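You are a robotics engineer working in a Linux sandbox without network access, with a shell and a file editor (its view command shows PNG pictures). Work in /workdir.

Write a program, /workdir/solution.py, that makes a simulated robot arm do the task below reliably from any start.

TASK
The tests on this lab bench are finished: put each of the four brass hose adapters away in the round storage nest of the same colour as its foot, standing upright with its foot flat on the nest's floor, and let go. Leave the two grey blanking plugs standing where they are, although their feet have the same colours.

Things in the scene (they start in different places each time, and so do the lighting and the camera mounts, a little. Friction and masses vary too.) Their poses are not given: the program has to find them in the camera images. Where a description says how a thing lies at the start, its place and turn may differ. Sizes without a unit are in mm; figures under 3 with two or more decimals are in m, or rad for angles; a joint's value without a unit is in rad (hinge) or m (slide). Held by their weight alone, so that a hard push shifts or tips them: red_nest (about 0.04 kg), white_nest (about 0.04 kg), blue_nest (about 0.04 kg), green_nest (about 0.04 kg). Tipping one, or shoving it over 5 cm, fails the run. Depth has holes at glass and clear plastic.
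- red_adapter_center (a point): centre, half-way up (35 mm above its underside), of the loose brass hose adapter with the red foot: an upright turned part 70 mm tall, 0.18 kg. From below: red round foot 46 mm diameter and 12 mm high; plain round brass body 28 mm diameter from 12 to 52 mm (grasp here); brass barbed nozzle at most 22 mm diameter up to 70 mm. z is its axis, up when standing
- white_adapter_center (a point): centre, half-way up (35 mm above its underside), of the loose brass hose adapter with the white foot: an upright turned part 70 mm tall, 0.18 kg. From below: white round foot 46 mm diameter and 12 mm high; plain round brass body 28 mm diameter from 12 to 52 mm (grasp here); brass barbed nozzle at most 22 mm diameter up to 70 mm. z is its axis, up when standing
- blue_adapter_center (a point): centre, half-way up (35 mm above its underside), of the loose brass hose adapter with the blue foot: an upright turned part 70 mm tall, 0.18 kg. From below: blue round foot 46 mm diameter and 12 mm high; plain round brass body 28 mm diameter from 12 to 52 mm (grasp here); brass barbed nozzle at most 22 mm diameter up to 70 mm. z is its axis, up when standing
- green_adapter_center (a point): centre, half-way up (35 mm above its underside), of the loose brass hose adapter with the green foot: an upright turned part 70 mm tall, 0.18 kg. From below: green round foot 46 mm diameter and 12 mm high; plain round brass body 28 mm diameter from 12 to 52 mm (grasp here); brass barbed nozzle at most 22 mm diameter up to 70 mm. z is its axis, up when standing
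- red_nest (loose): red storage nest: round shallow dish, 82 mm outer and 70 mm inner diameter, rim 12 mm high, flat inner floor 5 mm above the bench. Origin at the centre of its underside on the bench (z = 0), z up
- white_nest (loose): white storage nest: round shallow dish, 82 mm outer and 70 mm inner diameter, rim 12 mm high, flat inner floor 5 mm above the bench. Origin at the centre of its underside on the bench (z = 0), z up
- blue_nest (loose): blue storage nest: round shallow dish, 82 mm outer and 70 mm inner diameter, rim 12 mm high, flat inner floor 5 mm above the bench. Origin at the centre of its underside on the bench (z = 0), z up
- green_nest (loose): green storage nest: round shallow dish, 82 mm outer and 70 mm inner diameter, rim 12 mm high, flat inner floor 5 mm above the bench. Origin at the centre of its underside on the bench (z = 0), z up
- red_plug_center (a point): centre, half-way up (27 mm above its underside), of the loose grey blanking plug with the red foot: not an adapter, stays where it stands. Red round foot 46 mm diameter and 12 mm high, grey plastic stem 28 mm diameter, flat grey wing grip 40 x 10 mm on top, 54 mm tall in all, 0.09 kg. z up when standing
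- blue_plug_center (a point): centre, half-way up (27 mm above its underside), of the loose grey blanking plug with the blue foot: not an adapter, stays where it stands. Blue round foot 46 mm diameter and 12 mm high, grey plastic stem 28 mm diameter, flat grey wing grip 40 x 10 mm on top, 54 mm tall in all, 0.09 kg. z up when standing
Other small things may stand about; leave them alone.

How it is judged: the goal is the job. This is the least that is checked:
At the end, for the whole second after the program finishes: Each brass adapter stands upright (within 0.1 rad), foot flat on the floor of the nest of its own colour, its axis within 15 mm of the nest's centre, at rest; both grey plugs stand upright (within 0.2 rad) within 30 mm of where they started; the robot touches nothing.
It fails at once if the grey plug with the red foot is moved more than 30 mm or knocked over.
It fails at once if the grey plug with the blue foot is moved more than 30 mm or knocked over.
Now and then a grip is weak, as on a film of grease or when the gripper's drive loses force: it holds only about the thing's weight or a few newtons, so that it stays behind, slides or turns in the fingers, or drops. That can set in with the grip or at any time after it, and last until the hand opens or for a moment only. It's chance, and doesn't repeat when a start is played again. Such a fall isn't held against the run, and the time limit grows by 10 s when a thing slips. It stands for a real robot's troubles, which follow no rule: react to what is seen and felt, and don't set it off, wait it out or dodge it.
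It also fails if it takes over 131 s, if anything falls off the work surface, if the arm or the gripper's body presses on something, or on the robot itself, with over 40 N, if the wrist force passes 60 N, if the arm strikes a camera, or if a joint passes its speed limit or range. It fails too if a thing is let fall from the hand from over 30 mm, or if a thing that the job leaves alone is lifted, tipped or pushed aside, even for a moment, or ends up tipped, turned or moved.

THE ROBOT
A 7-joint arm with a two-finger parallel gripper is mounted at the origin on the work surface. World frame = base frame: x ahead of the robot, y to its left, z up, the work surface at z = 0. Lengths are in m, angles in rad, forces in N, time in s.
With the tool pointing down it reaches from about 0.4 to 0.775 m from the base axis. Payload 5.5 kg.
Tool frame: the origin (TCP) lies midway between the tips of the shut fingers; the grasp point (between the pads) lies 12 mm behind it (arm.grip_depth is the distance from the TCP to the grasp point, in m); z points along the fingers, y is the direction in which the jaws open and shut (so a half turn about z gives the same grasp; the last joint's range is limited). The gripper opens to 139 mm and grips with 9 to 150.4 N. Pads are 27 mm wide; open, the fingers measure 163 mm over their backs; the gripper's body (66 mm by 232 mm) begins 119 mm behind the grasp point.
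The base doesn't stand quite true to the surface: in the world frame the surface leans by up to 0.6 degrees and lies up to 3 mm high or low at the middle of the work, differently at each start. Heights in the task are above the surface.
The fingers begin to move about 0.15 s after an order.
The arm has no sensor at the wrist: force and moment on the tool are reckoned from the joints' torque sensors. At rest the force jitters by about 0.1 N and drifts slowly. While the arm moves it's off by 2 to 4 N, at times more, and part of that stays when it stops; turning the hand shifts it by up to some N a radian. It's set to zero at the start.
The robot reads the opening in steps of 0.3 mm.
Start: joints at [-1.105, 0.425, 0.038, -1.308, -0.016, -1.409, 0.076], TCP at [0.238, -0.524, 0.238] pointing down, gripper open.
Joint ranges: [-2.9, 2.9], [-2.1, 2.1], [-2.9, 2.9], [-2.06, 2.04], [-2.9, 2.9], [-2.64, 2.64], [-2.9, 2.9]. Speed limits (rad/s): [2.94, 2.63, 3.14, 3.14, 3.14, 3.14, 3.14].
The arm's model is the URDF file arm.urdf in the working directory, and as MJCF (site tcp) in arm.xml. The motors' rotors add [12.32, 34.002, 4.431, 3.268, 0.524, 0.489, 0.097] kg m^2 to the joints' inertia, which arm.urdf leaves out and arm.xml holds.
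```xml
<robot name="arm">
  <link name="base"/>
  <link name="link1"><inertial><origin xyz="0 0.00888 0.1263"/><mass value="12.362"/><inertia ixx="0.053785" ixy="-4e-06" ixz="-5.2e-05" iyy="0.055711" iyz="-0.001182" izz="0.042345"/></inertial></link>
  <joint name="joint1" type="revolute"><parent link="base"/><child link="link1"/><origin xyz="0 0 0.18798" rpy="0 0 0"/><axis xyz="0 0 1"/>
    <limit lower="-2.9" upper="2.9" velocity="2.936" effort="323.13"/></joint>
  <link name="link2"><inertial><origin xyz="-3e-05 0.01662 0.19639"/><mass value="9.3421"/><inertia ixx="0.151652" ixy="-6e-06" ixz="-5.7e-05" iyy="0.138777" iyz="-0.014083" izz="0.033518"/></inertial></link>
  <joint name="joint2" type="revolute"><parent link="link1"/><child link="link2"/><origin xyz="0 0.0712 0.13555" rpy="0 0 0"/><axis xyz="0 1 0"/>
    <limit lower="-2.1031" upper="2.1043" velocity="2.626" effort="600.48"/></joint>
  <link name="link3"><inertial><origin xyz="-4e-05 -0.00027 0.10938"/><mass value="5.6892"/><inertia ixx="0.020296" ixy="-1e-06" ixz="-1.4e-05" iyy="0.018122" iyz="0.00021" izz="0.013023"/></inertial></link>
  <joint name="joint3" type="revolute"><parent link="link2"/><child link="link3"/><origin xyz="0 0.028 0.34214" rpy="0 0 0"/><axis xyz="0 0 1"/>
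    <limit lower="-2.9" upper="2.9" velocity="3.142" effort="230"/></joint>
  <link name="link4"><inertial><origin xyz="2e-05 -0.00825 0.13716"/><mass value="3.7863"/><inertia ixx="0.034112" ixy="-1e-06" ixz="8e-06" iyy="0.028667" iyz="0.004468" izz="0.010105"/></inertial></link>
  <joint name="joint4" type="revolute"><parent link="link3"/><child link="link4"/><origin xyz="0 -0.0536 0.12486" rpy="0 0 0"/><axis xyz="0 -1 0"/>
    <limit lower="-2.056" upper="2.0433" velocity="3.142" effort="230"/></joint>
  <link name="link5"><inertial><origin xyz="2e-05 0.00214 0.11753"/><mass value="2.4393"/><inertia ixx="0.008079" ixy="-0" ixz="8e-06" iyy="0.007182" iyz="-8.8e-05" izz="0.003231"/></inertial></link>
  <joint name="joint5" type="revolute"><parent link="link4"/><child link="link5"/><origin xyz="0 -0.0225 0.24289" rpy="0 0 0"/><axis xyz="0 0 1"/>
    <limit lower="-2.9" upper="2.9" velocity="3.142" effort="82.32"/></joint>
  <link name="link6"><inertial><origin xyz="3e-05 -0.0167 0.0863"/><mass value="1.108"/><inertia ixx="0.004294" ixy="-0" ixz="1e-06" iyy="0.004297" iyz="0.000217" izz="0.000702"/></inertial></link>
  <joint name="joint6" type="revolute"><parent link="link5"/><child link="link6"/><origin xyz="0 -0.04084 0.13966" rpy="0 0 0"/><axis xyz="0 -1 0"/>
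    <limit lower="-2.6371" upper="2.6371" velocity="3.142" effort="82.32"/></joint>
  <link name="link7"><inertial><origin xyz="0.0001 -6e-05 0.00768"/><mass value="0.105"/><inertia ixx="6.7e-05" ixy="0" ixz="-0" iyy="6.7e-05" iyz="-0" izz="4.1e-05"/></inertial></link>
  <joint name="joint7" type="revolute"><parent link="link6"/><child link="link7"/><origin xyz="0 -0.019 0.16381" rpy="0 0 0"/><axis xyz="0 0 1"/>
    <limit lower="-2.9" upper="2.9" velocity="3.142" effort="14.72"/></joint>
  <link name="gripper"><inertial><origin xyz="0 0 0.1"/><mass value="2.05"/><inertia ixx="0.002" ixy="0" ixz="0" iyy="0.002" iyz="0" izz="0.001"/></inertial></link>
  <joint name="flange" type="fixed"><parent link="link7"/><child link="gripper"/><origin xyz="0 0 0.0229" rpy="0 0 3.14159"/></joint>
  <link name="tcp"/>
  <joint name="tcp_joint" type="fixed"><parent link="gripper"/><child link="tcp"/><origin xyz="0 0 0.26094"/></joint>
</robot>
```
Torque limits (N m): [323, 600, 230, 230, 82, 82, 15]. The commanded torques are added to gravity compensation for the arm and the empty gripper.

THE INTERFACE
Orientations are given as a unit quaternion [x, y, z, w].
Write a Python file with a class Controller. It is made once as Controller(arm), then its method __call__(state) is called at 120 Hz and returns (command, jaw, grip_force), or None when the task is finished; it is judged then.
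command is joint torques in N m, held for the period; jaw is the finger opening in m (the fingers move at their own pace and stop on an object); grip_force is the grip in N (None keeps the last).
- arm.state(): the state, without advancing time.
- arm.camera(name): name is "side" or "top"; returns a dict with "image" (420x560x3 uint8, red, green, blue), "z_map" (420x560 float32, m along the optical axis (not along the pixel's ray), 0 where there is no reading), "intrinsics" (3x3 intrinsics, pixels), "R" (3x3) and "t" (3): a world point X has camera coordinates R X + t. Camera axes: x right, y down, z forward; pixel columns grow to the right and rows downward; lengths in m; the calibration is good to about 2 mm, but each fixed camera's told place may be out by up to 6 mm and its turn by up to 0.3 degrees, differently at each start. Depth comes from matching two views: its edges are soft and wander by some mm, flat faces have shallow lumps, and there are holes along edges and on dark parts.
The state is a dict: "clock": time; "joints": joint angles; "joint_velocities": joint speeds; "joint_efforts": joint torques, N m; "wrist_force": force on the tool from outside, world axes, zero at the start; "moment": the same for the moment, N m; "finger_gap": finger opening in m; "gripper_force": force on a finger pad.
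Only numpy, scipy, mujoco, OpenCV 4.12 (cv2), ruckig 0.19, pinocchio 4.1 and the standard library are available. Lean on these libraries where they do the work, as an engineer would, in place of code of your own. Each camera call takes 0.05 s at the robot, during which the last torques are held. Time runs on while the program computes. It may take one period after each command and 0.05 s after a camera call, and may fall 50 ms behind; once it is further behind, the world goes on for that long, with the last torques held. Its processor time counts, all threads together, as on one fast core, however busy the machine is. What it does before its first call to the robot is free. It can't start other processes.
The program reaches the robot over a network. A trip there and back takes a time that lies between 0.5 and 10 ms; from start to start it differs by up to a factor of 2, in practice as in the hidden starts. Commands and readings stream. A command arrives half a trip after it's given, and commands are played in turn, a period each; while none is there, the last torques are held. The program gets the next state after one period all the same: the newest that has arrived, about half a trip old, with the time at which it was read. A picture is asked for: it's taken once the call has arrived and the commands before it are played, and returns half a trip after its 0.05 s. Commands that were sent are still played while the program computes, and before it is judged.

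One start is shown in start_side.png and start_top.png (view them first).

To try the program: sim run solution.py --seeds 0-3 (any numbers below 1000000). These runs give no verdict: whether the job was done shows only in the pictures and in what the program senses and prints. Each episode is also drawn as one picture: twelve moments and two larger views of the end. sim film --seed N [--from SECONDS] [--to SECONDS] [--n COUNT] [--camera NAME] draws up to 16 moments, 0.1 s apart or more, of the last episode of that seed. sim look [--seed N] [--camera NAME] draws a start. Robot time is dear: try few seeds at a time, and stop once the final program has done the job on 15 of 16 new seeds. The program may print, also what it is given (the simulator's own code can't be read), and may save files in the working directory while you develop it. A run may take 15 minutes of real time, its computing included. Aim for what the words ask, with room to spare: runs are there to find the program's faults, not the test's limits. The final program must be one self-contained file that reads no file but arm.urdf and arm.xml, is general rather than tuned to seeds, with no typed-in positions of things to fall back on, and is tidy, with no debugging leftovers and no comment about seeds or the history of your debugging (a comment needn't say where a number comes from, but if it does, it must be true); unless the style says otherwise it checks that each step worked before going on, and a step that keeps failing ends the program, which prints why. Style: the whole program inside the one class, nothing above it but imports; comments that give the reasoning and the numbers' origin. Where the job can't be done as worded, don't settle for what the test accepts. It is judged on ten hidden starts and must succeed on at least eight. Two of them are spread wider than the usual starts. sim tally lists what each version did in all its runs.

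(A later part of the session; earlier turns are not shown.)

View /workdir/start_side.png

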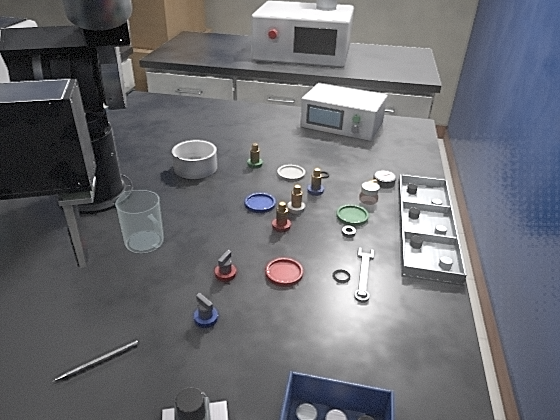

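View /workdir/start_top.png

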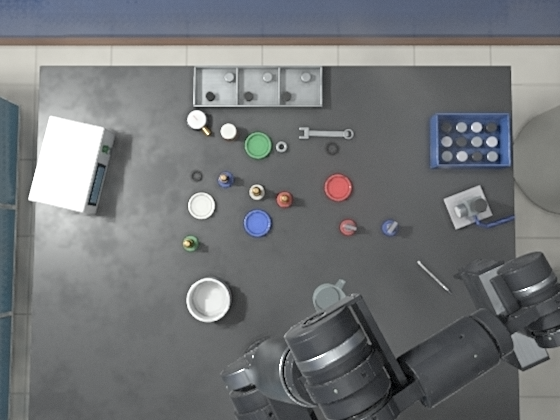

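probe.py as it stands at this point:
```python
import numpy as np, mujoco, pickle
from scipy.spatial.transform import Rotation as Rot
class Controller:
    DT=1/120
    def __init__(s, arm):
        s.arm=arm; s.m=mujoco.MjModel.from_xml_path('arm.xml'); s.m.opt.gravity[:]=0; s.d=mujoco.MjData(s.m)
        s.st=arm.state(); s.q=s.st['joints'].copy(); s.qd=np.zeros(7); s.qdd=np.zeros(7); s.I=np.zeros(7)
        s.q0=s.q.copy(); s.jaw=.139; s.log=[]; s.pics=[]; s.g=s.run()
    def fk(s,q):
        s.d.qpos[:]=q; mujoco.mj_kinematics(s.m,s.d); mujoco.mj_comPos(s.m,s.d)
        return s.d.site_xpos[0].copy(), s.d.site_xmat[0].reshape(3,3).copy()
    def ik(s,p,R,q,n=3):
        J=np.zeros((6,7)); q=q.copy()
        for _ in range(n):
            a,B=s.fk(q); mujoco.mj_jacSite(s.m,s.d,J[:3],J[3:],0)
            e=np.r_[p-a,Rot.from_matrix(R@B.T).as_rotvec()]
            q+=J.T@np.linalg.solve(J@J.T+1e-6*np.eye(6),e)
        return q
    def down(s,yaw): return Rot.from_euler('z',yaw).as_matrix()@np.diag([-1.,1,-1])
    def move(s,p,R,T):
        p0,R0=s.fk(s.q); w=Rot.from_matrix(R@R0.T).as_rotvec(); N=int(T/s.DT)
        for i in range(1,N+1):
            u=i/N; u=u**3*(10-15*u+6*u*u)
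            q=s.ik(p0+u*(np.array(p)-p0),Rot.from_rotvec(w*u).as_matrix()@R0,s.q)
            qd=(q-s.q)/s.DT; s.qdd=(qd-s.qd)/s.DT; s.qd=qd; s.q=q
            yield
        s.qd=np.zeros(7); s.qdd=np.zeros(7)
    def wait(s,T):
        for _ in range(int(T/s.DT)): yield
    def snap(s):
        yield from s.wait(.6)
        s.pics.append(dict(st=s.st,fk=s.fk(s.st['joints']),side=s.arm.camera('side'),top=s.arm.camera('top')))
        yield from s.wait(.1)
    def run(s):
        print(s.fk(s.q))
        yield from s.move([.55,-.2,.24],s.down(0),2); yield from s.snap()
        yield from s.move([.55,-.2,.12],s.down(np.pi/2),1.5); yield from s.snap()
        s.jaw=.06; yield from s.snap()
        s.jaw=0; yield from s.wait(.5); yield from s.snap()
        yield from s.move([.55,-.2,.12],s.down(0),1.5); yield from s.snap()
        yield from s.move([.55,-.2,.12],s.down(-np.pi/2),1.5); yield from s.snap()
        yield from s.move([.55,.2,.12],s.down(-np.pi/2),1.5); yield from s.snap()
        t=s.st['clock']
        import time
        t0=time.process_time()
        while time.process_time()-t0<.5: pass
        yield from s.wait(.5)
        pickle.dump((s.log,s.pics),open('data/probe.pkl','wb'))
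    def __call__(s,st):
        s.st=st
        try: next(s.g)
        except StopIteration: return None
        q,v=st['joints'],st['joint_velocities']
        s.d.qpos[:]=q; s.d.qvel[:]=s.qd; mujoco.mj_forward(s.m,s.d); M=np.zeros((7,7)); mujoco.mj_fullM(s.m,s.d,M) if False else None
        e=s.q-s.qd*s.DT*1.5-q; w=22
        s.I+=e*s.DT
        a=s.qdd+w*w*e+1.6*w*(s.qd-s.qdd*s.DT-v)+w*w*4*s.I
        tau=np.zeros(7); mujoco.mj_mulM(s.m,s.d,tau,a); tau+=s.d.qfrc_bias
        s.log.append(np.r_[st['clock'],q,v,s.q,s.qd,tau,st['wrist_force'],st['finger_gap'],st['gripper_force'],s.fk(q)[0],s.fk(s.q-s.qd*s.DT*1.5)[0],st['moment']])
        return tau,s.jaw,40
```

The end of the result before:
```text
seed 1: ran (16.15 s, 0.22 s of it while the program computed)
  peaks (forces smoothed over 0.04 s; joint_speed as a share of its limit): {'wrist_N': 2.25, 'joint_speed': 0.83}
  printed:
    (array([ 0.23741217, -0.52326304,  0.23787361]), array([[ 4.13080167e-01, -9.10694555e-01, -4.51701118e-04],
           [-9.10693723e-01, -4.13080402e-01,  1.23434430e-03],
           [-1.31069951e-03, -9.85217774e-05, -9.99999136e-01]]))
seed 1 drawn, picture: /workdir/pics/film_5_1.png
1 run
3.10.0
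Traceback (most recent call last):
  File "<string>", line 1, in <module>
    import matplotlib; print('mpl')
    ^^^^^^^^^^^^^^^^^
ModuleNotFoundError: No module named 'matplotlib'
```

```bash
cd /workdir; cat > pl.py <<'E'
import numpy as np,cv2
def plot(t,series,fn,W=1600,H=170):
    rows=[]
    cols=[(0,0,220),(0,160,0),(220,0,0),(0,160,200),(200,0,200),(160,160,0),(0,0,0)]
    for name,Y in series:
        Y=np.array(Y).reshape(len(t),-1); im=np.full((H,W,3),255,'u1'); lo,hi=np.nanmin(Y),np.nanmax(Y)+1e-9
        X=((t-t[0])/(t[-1]-t[0])*(W-1))
        for s in range(int(t[0])+1,int(t[-1])+1):
            x=int((s-t[0])/(t[-1]-t[0])*(W-1)); cv2.line(im,(x,0),(x,H),(225,)*3); cv2.putText(im,str(s),(x,H-3),0,.35,(0,0,0))
        y0=int(H-5-(0-lo)/(hi-lo)*(H-10)); cv2.line(im,(0,y0),(W,y0),(200,)*3)
        for k in range(Y.shape[1]):
            cv2.polylines(im,[np.c_[X,H-5-(Y[:,k]-lo)/(hi-lo)*(H-10)].astype('i4')],False,cols[k%7])
        cv2.putText(im,'%s [%.4g, %.4g]'%(name,lo,hi),(5,14),0,.5,(0,0,0)); im[-1]=0; rows.append(im)
    cv2.imwrite(fn,np.vstack(rows))
E
python -c "
import pickle,numpy as np,cv2
from pl import plot
L,P=pickle.load(open('data/probe.pkl','rb'));L=np.array(L)
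t=L[:,0]
plot(t,[('tcp err',L[:,41:44]-L[:,44:47]),('qerr',L[:,15:22]-L[:,22:29]/80-L[:,1:8]),('v',L[:,8:15]),('tau',L[:,29:36]),('F',L[:,36:39]),('gap',L[:,39]),('gf',L[:,40])],'p.png')
cv2.imwrite('m.png',np.vstack([np.hstack([P[i][n]['image'][...,::-1] for i in ii]) for n,ii in (('side',(0,1,2)),('side',(3,4,6)),('top',(0,1,6)))]))
"
```

View /workdir/p.png

View /workdir/m.png

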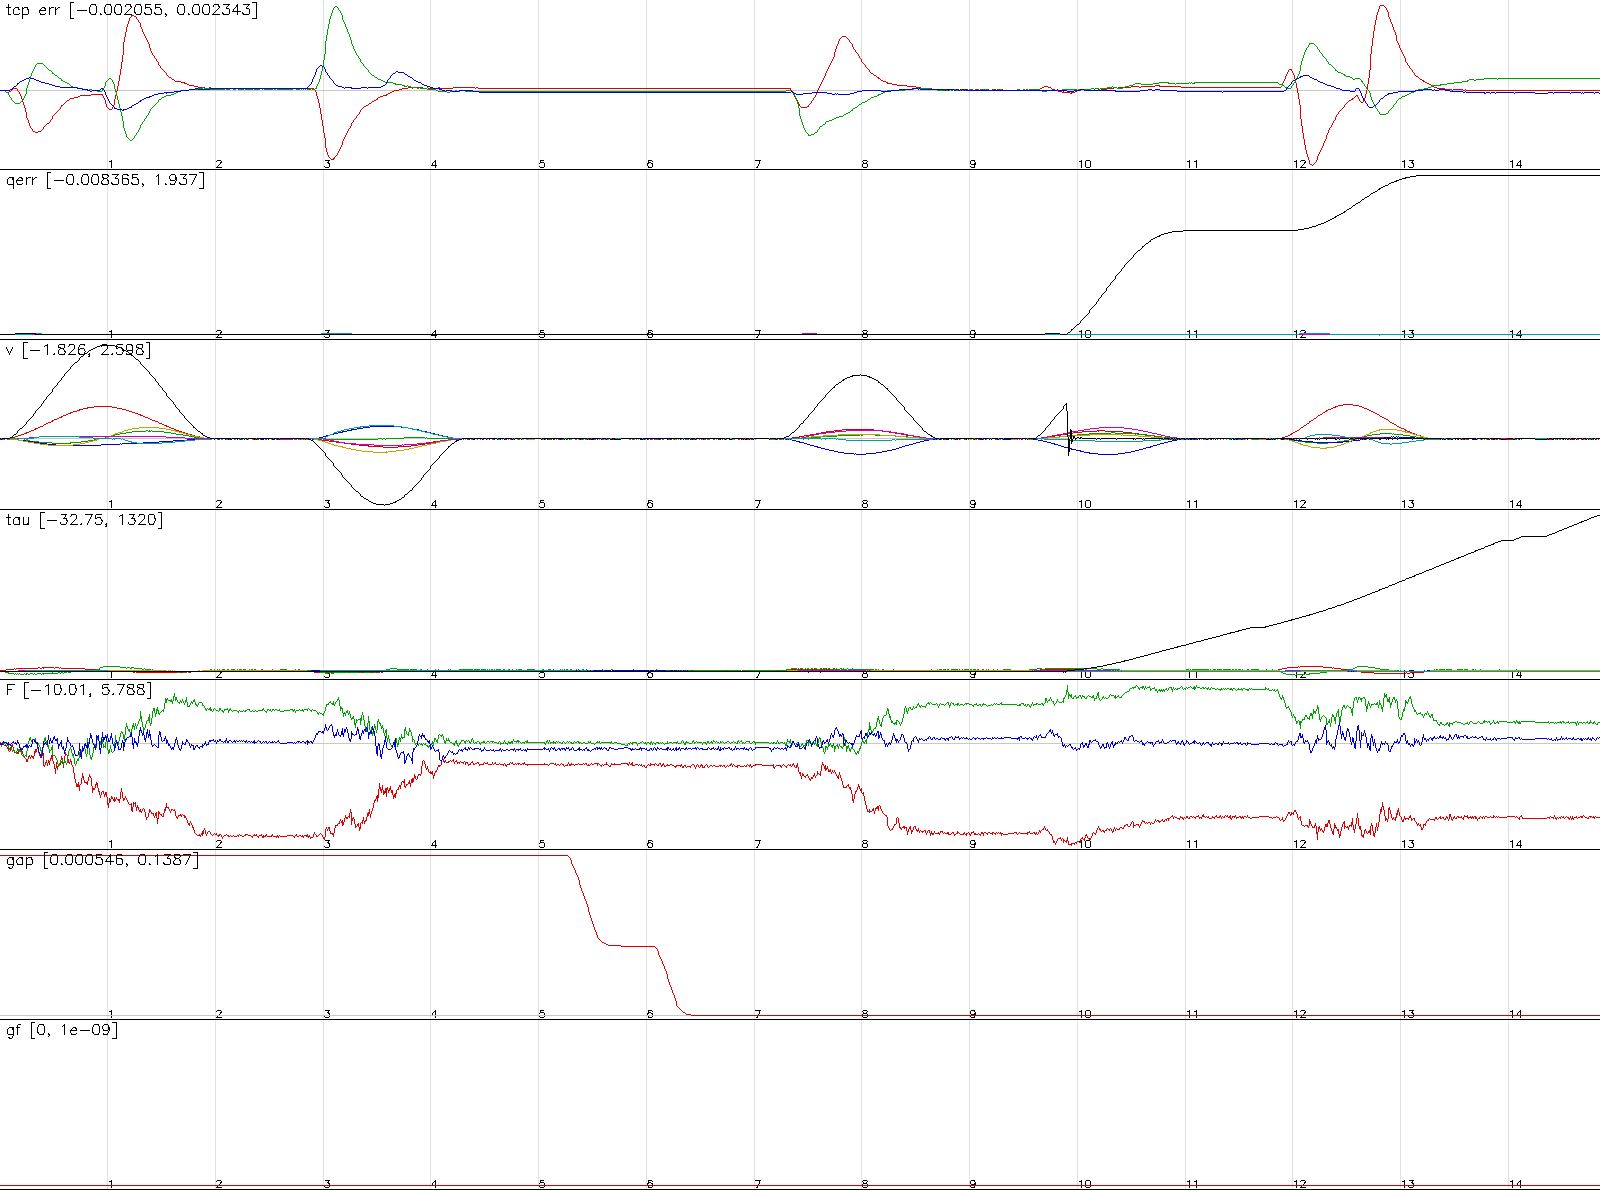

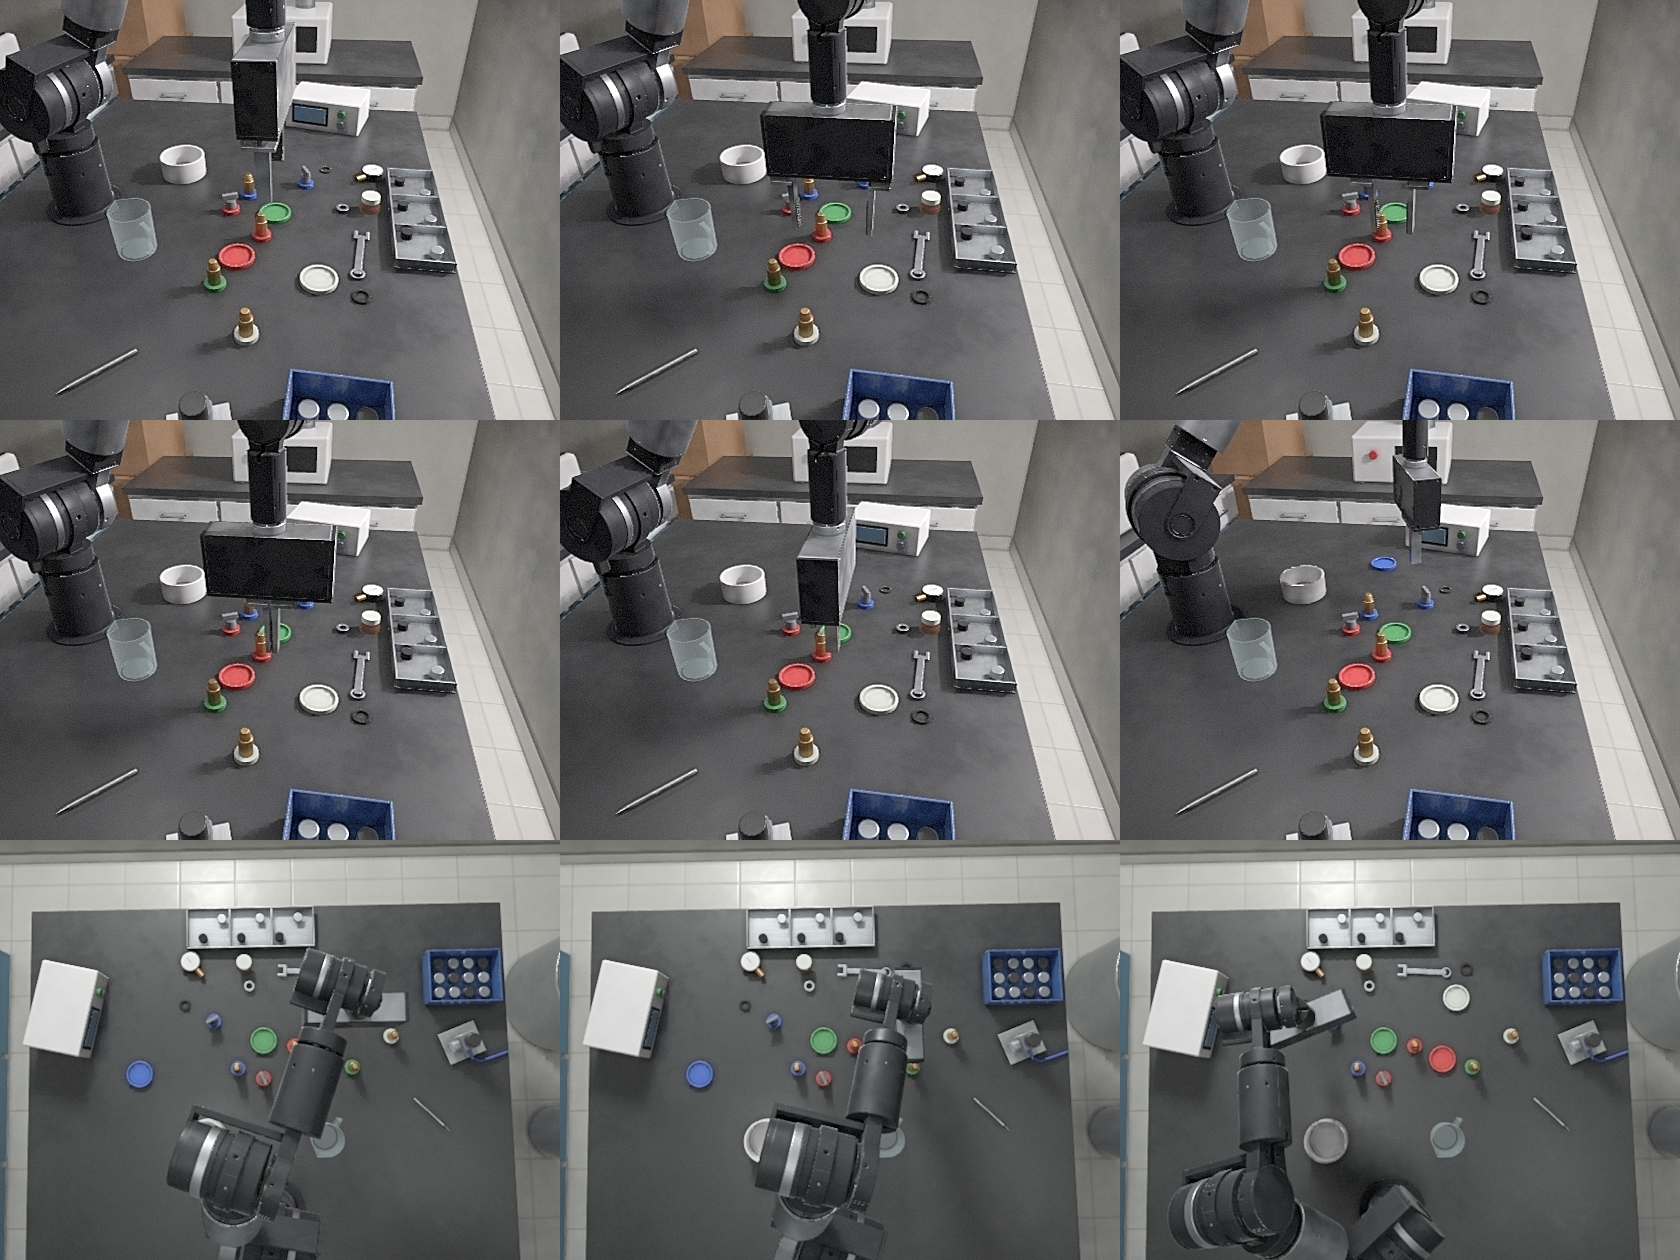

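```bash
cd /workdir; cat > v2.py <<'E'
import pickle,numpy as np,cv2
def cloud(c):
    K,R,t=c['intrinsics'],c['R'],c['t']; z=c['z_map']
    v,u=np.mgrid[:420,:560]
    P=np.stack([(u-K[0,2])/K[0,0]*z,(v-K[1,2])/K[1,1]*z,z],-1)
    return (P-t)@R
L,P=pickle.load(open('data/probe.pkl','rb'))
cols=[]
for i in (0,1,3,4):
    p,R=P[i]['fk']; views=[np.full((560,480,3),255,'u1'),np.full((560,240,3),255,'u1')]
    ims=[np.full((600,300+240,3),255,'u1') for _ in range(1)]
    im=np.full((1000,450,3),255,'u1')
    for n,col in(('side',(0,0,255)),('top',(255,0,0))):
        c=P[i][n]; X=(cloud(c)[c['z_map']>0]-p)@R; X=X[(abs(X[:,0])<.07)&(abs(X[:,1])<.14)&(X[:,2]<.02)&(X[:,2]>-.3)]*1500
        for x,y,z in X:
            im[int(460+z),int(225+y)]=col; im[int(950+z),int(225+x)]=col
    for o in (460,950):
        for k in range(0,7): cv2.line(im,(0,o-75*k),(20,o-75*k),(0,0,0))
        cv2.line(im,(225,o-450),(225,o),(0,200,0))
    cols.append(im)
cv2.imwrite('p.png',np.hstack(cols))
o=[]
for i in (1,3,4):
    c=P[i]['side']; z=c['z_map']; H=cv2.applyColorMap(np.clip((z-.7)/.6*255,0,255).astype('u1'),cv2.COLORMAP_TURBO);H[z==0]=0
    o.append(np.vstack([cv2.resize(x[80:260,190:350],None,fx=3,fy=3,interpolation=0) for x in (c['image'][...,::-1],H)]))
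cv2.imwrite('m.png',np.hstack(o))
E
python v2.py
```

View /workdir/p.png

View /workdir/m.png

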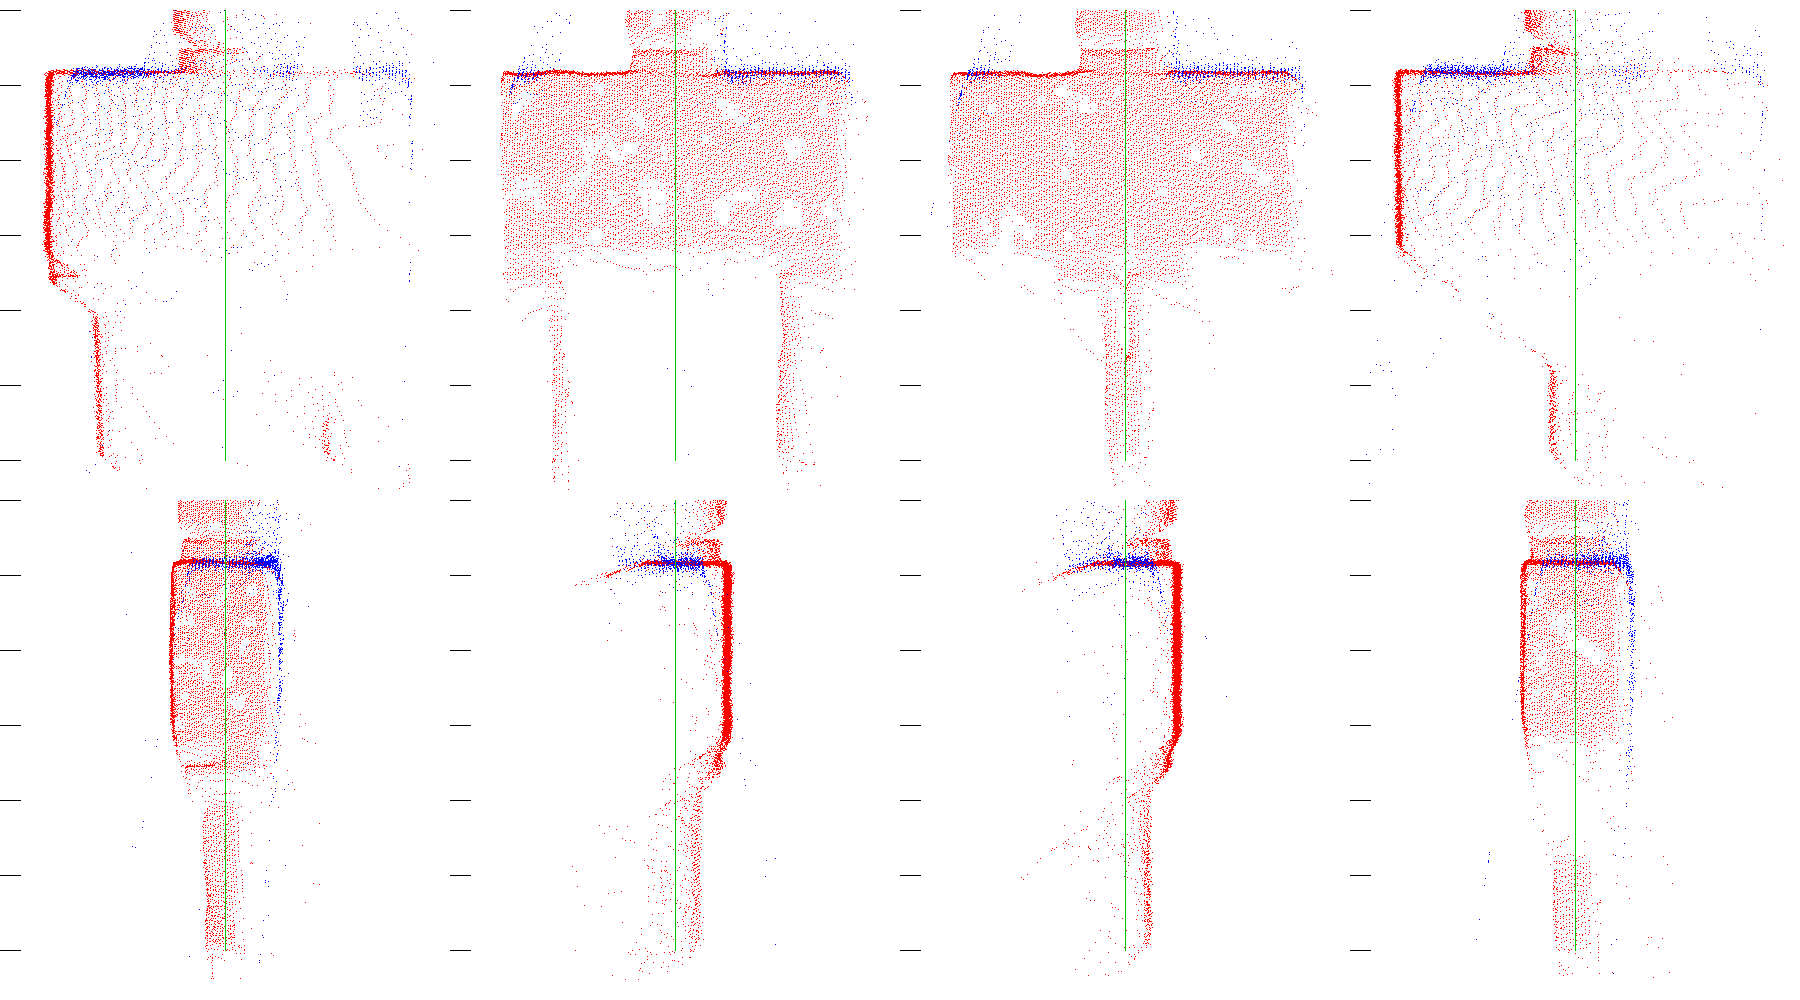

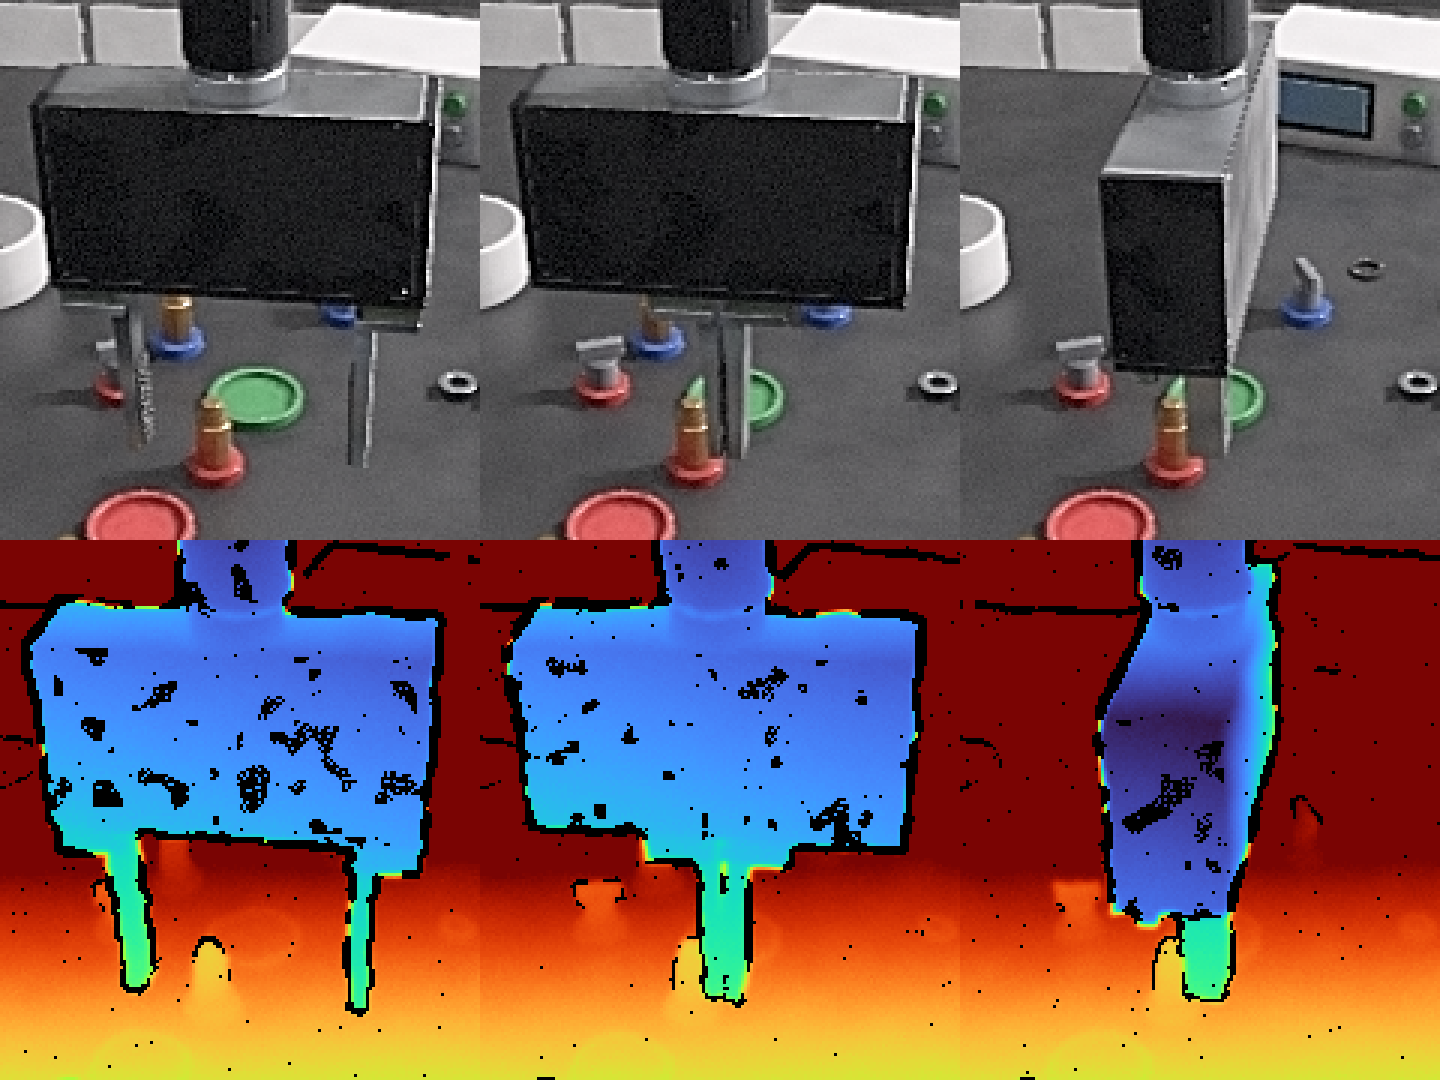

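```bash
cd /workdir; for s in $(seq 7 30); do sim look --seed $s --camera top >/dev/null; done; python -c "
import cv2,numpy as np
I=[cv2.imread(f'pics/look_{i}.png')[90:320,100:460] for i in range(7,31)]
cv2.imwrite('m.png',np.vstack([np.hstack(I[i:i+5]) for i in range(0,20,5)]+[np.hstack(I[20:]+[I[0]*0])]))"
```

View /workdir/m.png

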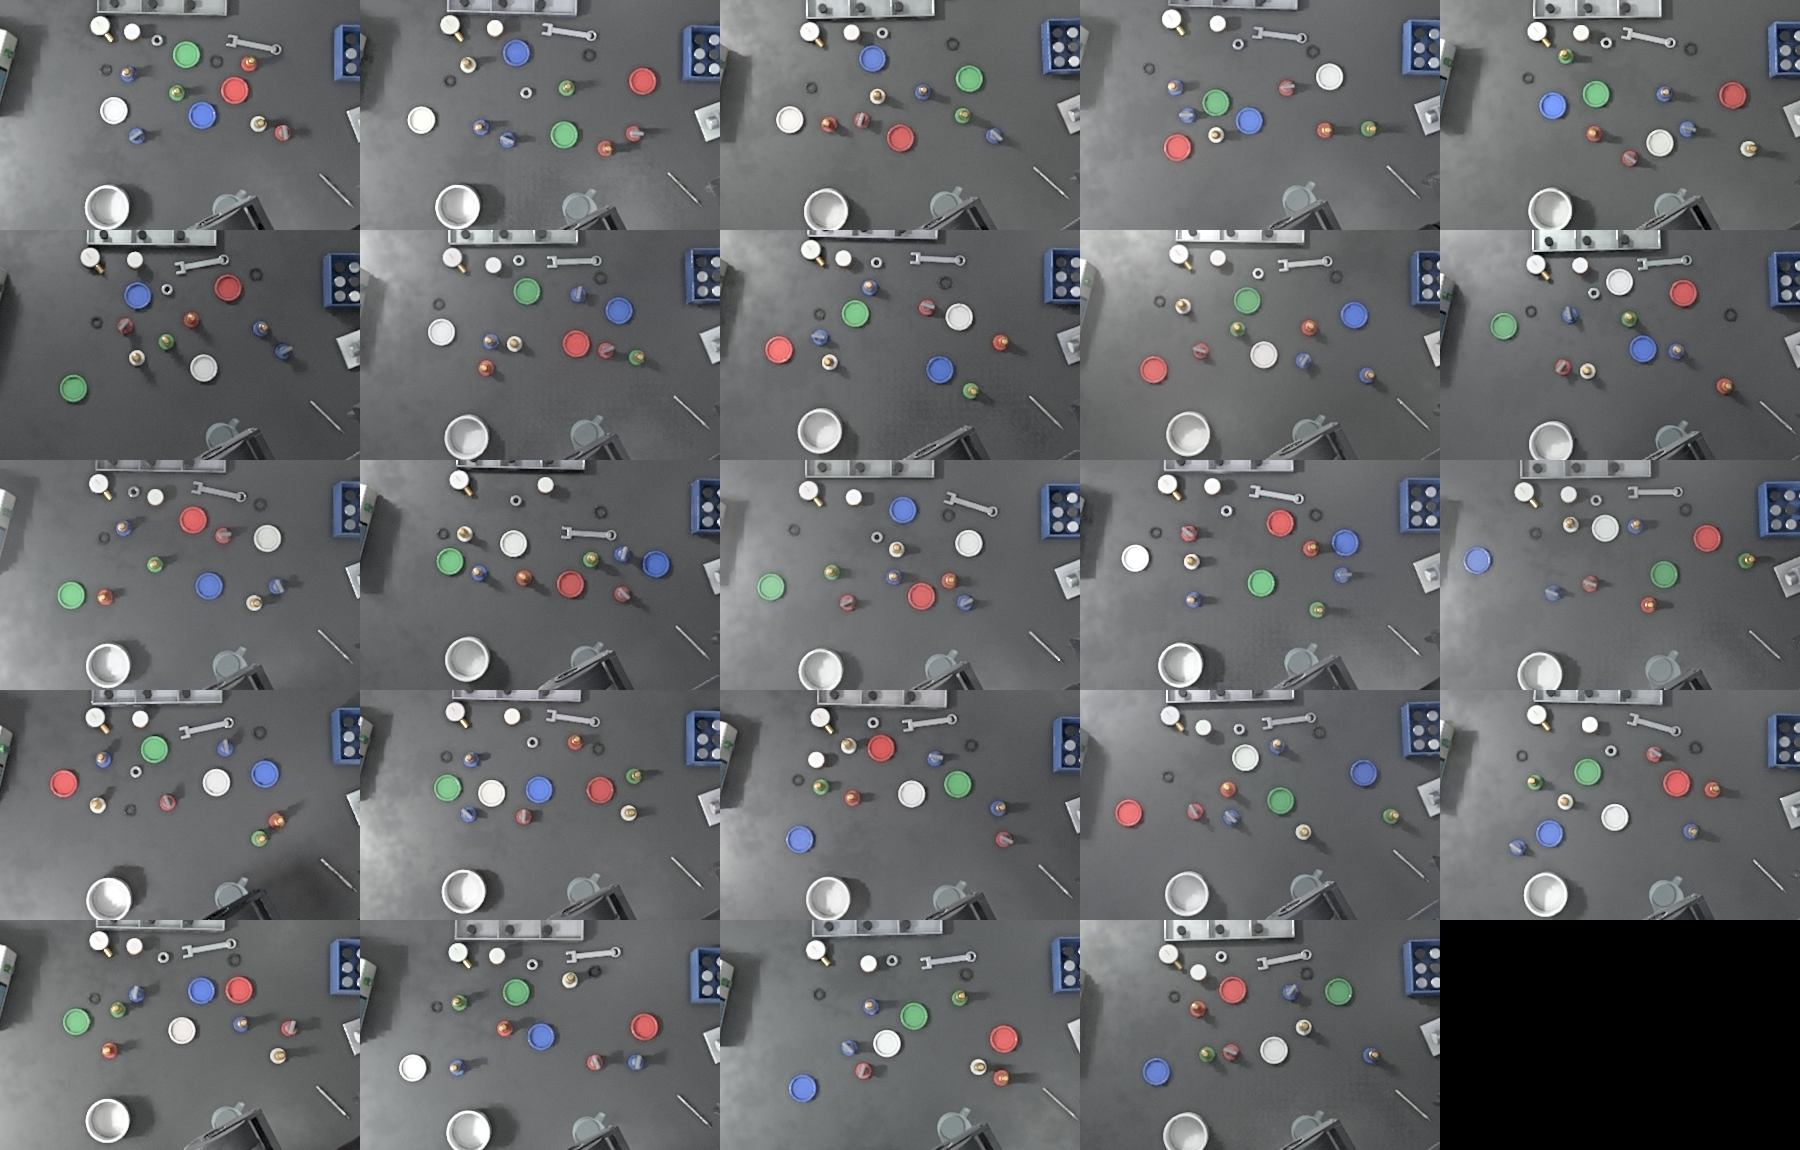

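```bash
cd /workdir; cat > v3.py <<'E'
import cv2,numpy as np
rows=[]
for i in (7,12,14,20,21,24,29):
    I=cv2.imread(f'pics/look_{i}.png').astype('f4'); b,g,r=I.transpose(2,0,1)
    s=I.max(2)+20
    br=np.minimum(g-b,(r-g)*2.5+15)/s
    m=(br>.12).astype('u1'); m[:100]=0; m[:,:120]=0;m[:,440:]=0;m[290:]=0
    n,l,st,c=cv2.connectedComponentsWithStats(m)
    k=np.argsort(-st[1:,4])[:6]+1; print(st[k,4])
    row=[]
    for j in k[:5]:
        x,y=c[j].astype(int); sl=np.s_[y-12:y+13,x-12:x+13]
        row+= [I[sl],np.repeat(np.clip(br[sl]*700,0,255)[...,None],3,2)]
    rows.append(np.hstack(row))
cv2.imwrite('m.png',cv2.resize(np.vstack(rows).astype('u1'),None,fx=7,fy=7,interpolation=0))
E
python v3.py
```

View /workdir/m.png

```text
[69 66 64 26 18]
[74 55 52 34 20]
[83 63 57 48 19]
[52 49 41 39 18 13]
[81 59 54 50 20]
[68 51 45 40 22]
[71 68 61 52 18]
```

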